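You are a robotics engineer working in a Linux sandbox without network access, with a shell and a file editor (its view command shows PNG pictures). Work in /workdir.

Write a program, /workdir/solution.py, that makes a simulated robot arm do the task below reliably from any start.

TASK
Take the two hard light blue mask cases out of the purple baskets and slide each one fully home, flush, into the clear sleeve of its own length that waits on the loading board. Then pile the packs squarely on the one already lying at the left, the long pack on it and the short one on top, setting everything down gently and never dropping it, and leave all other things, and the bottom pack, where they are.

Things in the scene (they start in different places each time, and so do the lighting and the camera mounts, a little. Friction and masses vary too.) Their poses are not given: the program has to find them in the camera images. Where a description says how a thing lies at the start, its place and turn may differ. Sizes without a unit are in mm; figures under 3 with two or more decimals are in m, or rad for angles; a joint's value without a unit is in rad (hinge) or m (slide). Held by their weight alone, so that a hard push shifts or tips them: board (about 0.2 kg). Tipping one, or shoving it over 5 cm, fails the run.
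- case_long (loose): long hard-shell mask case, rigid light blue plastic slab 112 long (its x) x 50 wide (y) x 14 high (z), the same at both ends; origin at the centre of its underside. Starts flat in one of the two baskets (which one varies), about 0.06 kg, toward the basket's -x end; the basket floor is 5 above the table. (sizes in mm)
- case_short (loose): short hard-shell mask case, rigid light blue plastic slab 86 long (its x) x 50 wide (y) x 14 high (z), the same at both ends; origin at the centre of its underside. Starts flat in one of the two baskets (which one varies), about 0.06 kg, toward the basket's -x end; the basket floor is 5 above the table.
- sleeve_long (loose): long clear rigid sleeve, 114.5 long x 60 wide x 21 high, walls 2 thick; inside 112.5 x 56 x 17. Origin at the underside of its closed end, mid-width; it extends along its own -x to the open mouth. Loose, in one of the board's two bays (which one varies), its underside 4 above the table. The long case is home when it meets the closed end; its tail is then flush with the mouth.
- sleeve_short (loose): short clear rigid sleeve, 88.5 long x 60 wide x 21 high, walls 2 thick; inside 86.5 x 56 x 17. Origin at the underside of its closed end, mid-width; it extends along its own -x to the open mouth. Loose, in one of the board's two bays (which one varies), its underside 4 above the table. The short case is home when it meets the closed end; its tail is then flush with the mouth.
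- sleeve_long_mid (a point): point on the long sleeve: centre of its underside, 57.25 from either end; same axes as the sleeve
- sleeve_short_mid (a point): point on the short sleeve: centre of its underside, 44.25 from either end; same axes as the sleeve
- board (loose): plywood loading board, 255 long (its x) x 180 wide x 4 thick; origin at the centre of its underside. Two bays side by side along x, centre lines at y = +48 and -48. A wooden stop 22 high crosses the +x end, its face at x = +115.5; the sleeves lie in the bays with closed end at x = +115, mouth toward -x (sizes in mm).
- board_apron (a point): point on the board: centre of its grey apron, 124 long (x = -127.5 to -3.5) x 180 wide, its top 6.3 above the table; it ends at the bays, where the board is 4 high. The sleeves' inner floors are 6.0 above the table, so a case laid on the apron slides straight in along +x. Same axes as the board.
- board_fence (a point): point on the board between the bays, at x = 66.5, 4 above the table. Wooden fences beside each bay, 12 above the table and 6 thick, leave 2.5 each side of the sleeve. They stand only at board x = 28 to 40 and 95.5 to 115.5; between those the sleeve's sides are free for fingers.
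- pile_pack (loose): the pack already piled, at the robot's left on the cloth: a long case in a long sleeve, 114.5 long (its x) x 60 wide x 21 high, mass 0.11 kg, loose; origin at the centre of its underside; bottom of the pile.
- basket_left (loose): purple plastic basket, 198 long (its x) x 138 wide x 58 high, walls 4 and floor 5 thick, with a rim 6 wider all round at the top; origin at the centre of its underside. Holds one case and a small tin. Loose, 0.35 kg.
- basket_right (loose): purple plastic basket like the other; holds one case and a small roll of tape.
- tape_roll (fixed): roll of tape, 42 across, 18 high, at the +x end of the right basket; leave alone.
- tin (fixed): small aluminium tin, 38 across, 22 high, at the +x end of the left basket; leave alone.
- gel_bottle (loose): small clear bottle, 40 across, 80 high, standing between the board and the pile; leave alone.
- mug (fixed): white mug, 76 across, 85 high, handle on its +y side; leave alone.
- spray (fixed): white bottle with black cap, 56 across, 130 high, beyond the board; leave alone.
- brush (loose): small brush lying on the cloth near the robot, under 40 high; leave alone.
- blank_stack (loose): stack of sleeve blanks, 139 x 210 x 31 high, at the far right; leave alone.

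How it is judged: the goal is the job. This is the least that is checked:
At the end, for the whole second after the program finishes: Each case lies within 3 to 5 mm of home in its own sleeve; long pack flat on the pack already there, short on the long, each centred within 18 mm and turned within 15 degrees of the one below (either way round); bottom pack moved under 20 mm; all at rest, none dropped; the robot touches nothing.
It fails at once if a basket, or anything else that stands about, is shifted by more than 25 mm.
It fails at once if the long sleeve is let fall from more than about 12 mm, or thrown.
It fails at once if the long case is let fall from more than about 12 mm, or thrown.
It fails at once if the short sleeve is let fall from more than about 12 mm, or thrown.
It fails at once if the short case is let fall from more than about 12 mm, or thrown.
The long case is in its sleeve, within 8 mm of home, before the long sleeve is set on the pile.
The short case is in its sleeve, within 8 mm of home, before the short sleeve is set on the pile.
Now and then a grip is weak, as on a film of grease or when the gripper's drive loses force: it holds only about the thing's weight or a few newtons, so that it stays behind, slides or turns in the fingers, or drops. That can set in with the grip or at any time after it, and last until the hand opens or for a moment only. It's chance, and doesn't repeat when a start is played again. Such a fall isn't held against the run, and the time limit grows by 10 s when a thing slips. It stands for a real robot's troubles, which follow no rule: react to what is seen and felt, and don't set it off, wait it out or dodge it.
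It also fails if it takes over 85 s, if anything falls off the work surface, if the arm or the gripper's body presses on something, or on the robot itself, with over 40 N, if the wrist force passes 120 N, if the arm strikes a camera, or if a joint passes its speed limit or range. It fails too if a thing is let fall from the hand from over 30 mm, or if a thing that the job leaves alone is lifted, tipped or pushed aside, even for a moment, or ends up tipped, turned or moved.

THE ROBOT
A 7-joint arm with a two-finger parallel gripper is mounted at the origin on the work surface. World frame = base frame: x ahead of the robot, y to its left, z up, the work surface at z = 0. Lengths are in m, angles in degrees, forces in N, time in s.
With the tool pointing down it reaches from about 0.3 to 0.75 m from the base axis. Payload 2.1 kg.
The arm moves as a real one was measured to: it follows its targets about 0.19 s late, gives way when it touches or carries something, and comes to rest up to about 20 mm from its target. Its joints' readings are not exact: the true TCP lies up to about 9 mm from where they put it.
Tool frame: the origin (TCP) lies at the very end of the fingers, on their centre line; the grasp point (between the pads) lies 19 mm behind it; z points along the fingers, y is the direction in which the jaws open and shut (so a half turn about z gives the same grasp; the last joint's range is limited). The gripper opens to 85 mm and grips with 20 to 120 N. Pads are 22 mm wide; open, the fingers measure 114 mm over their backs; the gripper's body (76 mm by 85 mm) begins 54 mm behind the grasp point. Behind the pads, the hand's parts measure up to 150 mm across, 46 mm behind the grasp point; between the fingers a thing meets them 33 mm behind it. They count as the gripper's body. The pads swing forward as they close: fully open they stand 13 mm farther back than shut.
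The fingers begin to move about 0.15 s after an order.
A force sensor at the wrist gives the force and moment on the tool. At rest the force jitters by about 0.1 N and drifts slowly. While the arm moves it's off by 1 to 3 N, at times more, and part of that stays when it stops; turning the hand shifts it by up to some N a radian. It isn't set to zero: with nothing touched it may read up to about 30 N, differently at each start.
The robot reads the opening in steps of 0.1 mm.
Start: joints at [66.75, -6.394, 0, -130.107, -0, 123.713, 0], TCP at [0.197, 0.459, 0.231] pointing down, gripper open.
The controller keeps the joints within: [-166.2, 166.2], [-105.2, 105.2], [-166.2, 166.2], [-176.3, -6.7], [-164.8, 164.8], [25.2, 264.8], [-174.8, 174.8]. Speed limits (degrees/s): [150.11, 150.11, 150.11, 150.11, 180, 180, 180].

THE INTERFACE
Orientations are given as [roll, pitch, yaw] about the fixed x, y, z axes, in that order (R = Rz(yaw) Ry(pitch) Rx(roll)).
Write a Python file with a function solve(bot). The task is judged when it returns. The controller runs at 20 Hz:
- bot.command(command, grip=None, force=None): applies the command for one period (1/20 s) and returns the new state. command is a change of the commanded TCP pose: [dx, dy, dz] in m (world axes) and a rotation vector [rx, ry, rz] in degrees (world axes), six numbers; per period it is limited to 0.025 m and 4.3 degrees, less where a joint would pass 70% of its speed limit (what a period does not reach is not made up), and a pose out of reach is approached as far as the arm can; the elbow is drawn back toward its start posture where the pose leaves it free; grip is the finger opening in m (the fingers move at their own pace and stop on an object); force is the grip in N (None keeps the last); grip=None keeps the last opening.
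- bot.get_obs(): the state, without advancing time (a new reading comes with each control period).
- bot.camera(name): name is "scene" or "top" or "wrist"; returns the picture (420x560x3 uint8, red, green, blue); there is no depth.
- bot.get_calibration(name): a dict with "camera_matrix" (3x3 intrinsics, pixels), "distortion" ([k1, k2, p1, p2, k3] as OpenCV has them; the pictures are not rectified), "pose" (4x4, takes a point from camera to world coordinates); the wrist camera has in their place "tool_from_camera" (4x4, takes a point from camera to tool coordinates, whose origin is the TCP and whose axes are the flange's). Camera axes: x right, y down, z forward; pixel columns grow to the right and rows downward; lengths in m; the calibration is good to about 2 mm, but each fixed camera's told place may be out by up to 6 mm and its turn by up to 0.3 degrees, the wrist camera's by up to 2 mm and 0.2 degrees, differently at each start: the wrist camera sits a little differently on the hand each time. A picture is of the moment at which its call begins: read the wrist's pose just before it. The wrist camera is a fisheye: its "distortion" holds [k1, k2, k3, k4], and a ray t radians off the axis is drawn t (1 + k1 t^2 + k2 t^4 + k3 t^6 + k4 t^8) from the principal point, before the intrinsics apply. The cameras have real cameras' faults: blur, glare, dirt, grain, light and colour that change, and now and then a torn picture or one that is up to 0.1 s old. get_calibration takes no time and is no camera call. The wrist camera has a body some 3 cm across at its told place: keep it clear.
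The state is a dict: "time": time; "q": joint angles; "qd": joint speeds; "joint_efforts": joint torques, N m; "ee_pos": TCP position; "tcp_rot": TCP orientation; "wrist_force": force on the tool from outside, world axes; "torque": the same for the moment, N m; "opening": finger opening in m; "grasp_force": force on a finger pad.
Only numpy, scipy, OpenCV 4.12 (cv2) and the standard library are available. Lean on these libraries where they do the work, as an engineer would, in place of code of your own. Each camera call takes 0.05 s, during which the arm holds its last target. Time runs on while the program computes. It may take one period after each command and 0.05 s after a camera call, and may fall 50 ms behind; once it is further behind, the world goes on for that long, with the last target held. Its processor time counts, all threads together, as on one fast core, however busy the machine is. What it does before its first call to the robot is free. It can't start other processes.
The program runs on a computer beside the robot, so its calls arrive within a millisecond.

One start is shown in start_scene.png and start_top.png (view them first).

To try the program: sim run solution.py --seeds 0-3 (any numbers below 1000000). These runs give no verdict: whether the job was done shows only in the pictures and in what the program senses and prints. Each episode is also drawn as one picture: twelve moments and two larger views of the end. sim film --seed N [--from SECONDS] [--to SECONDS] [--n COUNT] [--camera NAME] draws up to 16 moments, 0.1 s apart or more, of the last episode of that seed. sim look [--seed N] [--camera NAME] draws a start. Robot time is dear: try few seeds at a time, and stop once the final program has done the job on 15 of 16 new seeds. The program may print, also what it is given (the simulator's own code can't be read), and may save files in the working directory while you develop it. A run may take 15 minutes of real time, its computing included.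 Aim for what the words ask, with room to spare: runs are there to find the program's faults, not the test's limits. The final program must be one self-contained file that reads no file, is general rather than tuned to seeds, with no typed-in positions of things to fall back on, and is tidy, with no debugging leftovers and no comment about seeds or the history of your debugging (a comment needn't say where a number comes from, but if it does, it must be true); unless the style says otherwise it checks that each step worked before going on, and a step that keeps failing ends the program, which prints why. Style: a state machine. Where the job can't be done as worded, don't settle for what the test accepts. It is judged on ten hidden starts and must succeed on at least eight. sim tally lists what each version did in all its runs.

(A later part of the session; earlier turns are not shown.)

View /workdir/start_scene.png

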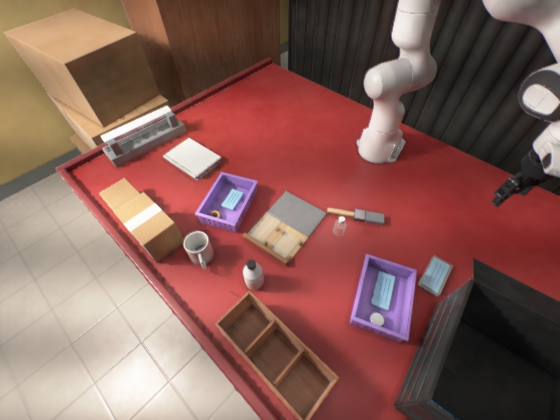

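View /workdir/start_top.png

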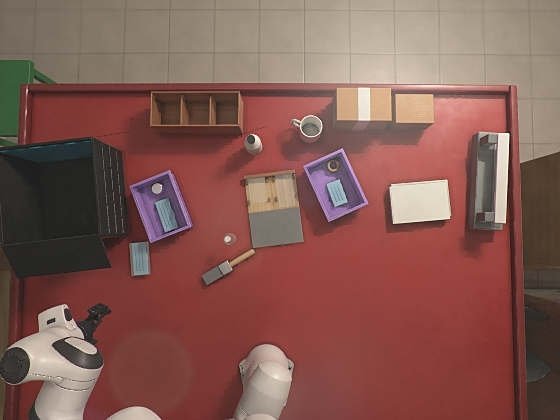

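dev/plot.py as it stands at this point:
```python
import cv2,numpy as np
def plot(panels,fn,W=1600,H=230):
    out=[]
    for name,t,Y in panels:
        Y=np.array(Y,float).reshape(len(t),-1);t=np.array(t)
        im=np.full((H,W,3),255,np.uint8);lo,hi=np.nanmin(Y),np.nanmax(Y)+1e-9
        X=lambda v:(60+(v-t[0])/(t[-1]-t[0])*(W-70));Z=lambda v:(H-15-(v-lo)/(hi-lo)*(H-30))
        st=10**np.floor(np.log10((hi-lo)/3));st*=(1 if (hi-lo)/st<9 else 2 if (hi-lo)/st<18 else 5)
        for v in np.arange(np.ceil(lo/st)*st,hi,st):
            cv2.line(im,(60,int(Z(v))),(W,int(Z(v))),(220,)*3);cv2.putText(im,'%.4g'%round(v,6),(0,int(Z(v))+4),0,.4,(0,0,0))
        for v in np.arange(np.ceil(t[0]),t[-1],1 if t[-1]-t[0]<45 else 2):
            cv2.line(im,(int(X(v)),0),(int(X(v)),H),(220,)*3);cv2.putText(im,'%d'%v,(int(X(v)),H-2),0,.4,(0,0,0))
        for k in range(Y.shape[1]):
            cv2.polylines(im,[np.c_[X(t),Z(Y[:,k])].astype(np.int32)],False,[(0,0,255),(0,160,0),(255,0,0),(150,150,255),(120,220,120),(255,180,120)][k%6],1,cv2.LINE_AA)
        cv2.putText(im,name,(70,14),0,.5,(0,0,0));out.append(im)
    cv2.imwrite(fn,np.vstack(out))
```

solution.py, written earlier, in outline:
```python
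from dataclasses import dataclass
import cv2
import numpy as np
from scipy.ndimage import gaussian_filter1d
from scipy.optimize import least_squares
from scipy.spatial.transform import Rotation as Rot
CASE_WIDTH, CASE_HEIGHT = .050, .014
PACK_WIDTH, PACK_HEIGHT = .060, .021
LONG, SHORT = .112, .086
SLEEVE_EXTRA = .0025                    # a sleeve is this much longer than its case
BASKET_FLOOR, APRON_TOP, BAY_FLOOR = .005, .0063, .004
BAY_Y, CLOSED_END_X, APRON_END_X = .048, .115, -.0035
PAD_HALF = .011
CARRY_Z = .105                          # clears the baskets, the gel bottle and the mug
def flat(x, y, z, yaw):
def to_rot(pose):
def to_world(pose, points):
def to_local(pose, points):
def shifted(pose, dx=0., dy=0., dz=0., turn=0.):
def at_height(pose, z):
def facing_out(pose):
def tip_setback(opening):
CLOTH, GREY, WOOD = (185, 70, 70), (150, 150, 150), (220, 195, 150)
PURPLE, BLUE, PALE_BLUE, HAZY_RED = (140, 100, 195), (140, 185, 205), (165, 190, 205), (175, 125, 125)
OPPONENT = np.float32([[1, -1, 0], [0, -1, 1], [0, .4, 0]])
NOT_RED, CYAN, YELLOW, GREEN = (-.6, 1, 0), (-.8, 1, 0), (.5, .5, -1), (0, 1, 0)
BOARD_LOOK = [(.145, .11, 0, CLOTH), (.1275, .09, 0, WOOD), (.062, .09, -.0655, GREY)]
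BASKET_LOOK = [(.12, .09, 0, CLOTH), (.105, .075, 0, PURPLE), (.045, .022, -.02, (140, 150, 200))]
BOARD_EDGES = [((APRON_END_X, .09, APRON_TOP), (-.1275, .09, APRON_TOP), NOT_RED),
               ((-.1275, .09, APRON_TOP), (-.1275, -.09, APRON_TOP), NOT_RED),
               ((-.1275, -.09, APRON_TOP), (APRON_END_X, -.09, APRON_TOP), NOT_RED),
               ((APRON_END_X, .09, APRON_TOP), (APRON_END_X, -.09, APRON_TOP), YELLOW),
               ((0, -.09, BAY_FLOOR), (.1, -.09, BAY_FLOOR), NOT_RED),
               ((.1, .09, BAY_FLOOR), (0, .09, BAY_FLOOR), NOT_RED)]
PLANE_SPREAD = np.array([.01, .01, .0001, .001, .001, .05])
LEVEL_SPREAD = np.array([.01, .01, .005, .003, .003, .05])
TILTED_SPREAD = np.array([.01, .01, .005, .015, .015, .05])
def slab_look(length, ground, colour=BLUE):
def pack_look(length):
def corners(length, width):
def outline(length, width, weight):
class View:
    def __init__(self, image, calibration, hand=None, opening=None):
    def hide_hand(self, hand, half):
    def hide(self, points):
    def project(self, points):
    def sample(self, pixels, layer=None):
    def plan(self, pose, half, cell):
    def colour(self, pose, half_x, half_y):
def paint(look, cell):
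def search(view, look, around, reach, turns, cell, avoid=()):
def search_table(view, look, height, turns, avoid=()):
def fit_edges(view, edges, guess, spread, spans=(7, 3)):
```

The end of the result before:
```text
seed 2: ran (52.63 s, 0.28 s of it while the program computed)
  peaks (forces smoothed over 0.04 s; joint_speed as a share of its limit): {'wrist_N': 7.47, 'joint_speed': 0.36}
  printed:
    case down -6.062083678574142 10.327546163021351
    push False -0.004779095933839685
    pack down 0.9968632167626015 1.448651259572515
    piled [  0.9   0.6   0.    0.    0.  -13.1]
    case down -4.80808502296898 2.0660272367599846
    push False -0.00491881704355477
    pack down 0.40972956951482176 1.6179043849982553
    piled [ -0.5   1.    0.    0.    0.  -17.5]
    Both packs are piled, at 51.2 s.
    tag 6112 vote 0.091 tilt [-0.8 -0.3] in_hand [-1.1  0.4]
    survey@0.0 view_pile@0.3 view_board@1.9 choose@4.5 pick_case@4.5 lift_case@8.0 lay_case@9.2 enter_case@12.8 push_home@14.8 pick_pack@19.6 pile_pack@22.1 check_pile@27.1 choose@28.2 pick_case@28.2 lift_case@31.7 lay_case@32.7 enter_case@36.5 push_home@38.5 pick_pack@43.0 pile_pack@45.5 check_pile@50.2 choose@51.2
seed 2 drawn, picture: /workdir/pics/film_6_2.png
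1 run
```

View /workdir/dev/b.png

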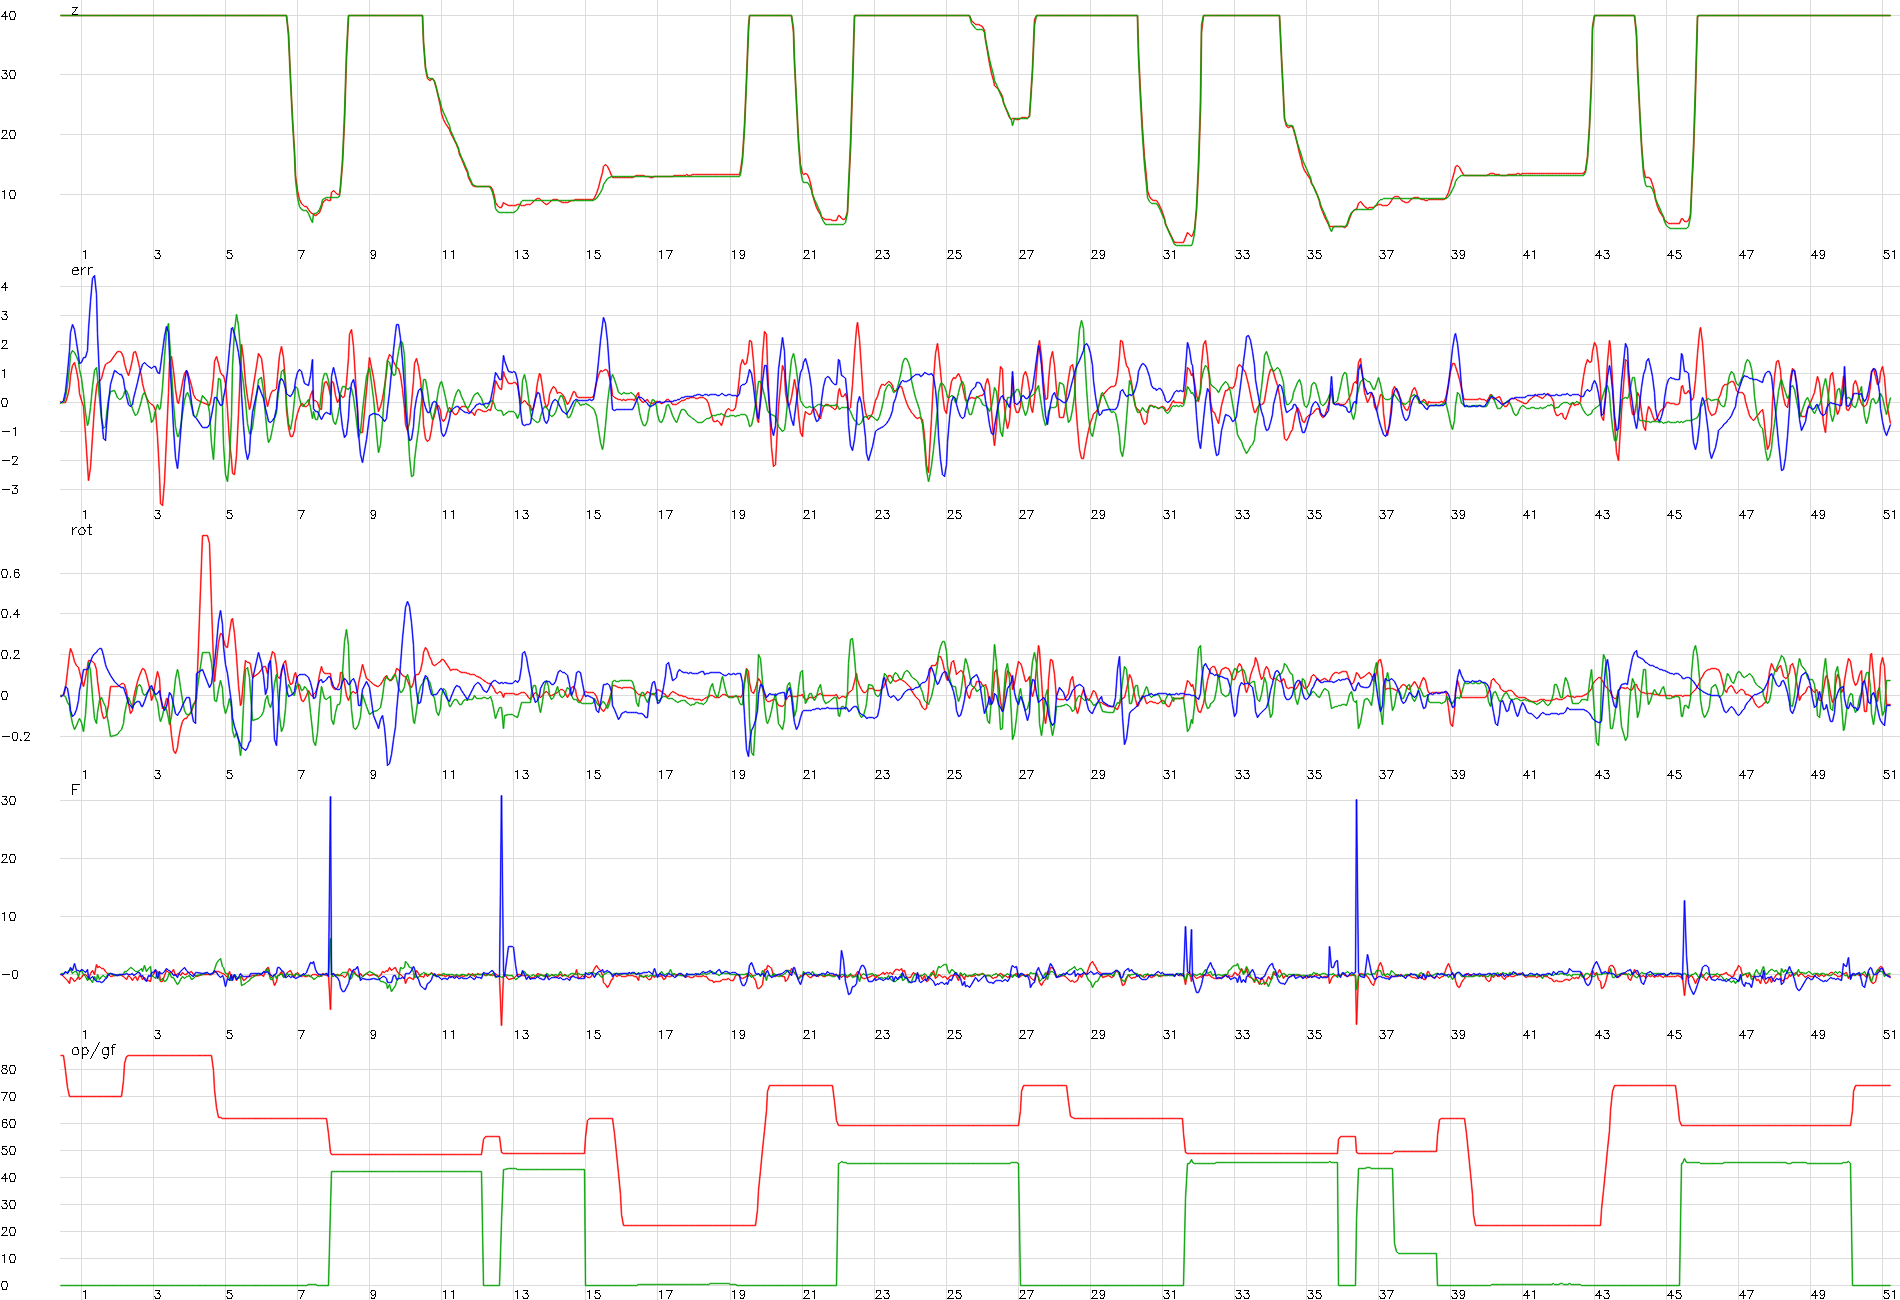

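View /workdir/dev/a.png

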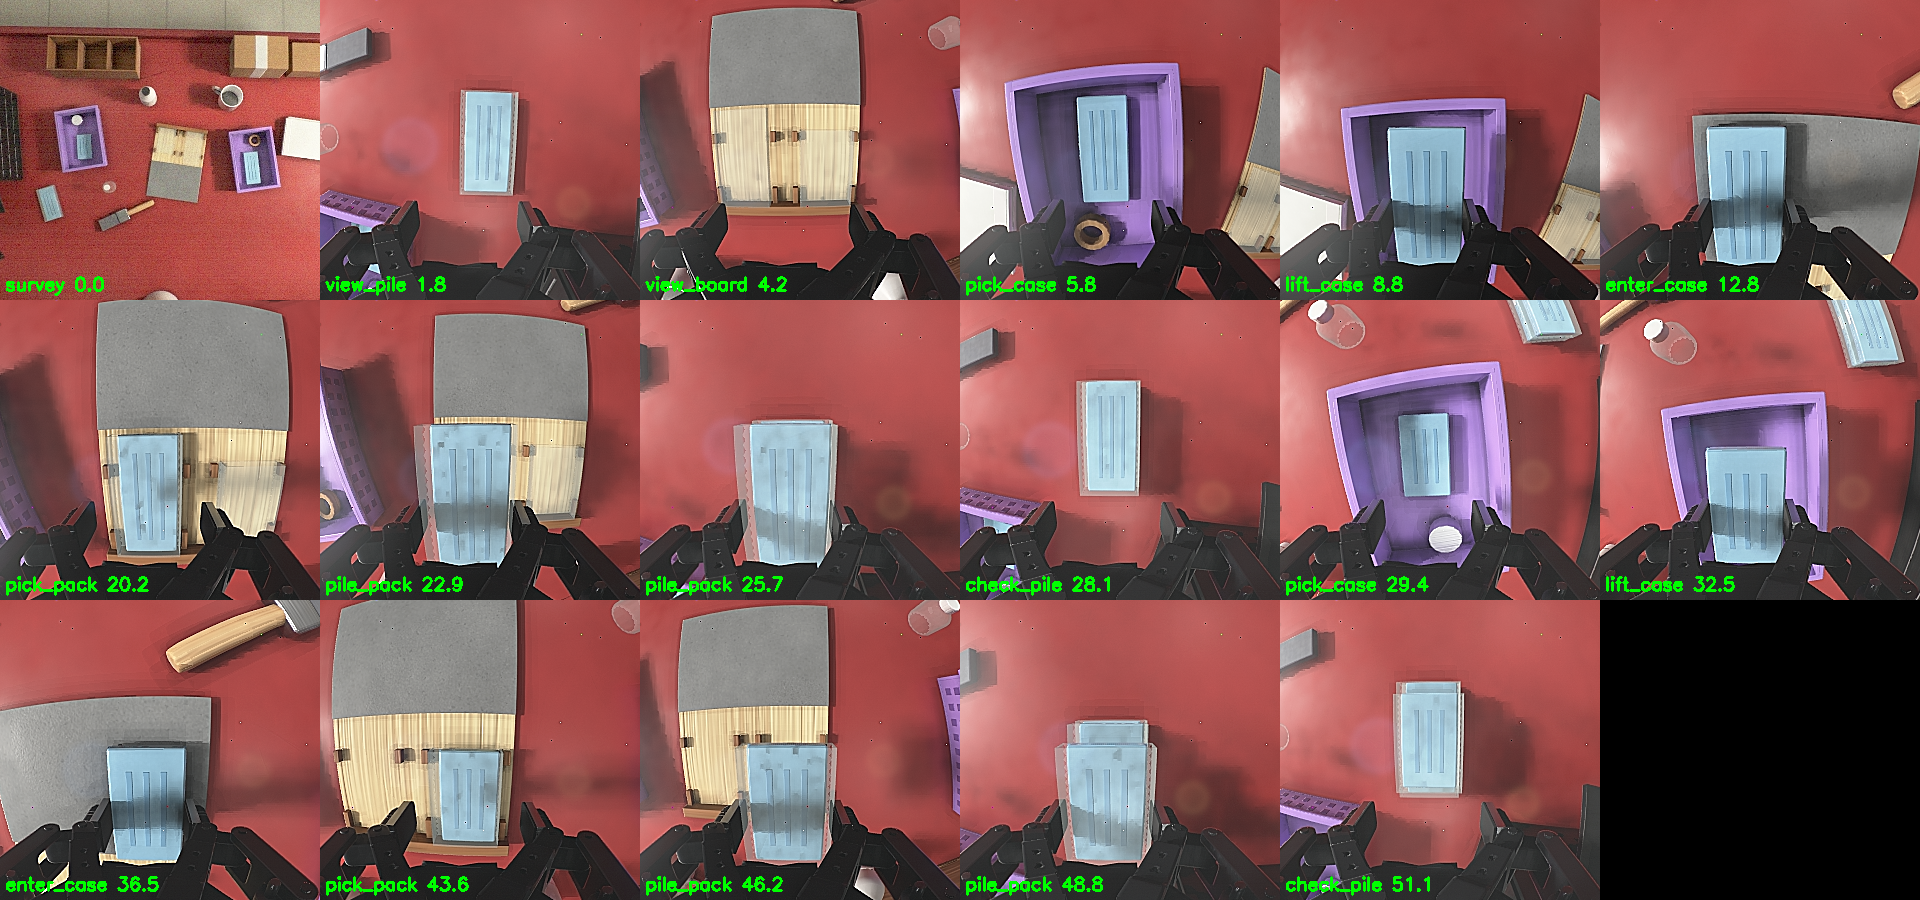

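```bash
cd /workdir; cat > dev/an.py <<'E'
import pickle,sys,numpy as np
sys.path[:0]=['/workdir','/workdir/dev']
from solution import *
from plot import plot
np.set_printoptions(precision=2,suppress=True,linewidth=200);U=np.array([1e3]*3+[57.3]*3)
d=pickle.load(open('dev/runs/%s.pkl'%sys.argv[1],'rb'));out=[];last=None
for s in d['shots']:
  if s['state'] in('view_board','enter_case','pick_pack'):
    v=View(s['im'],d['cal']['wrist'],s['hand'],s['o']['opening']);g=s['board'] if s['state']!='view_board' else at_height(search(v,BOARD_LOOK,at_height(s['board'],.005),.025,range(-4,5,2),.003)[0],0)
    if s['state']=='enter_case':v.hide(to_world(shifted(s['hand'],dz=.013),corners(s['item']['length']+.006,.056)))
    p,sh=fit_edges(v,BOARD_EDGES,g,TILTED_SPREAD,(10,3));print(s['state'],p*U,round(sh,2))
    if s['state']!=last and s['state']!='enter_case':
      c=p.copy();c[:3]=to_world(p,[.055,0,.025 if s['state']=='view_board' else .025]);pl=v.plan(c,.095,.0003);m=len(pl)//2
      for y in(-78,-18,18,78):cv2.line(pl,(m-260,round(m+y/.3)),(m-200,round(m+y/.3)),(0,255,0))
      for x in(.5,26.5):cv2.line(pl,(round(m+(x-55)/.3),m-30),(round(m+(x-55)/.3),m+30),(0,255,0))
      out.append(pl[...,::-1].astype(np.uint8))
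  last=s['state']
cv2.imwrite('dev/a.png',np.hstack(out))
L=[l for l in d['log'] if l[3]=='push_home'];b=d['shots'][-1]['board'];P=[]
for half in (L[:len(L)//2],L[len(L)//2:]):
  t=[l[2]['time'] for l in half];R=to_rot(b).inv()
  P+=[('F',t,R.apply([l[2]['wrist_force']-half[20][2]['wrist_force'] for l in half]).clip(-2,2)),('T',t,R.apply([l[2]['torque']-half[20][2]['torque'] for l in half]).clip(-.3,.3)),('x',t,[(to_local(b,l[1][:3])[0]*1e3+11).clip(-20,40) for l in half]),('gf',t,[min(2,l[2]['grasp_force']) for l in half])]
plot(P,'dev/b.png',H=180)
E
python3 dev/an.py 6112
```

View /workdir/dev/b.png

View /workdir/dev/a.png

```text
view_board [516.89 -56.12   0.3   -0.81  -0.18  -7.11] 1.0
view_board [516.76 -55.98   0.18  -0.84  -0.16  -7.  ] 1.0
view_board [516.83 -55.99   0.17  -0.78  -0.16  -7.09] 1.0
view_board [516.85 -56.07   0.28  -0.78  -0.21  -7.13] 1.0
enter_case [515.62 -50.25   1.09   0.04   0.02  -7.08] 1.0
enter_case [515.54 -50.15   0.88   0.03   0.01  -7.03] 1.0
pick_pack [521.28 -53.91   0.64   0.02  -0.32  -5.86] 0.96
pick_pack [522.06 -53.8    1.36  -0.53  -0.22  -5.85] 0.94
enter_case [523.87 -51.11  -0.03   0.03  -0.04  -5.6 ] 1.0
enter_case [523.85 -51.25   0.04   0.03  -0.03  -5.68] 1.0
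pick_pack [529.48 -54.21   0.2   -0.02  -0.03  -7.05] 0.98
pick_pack [529.45 -54.21   0.08  -0.11  -0.04  -7.03] 0.98
```

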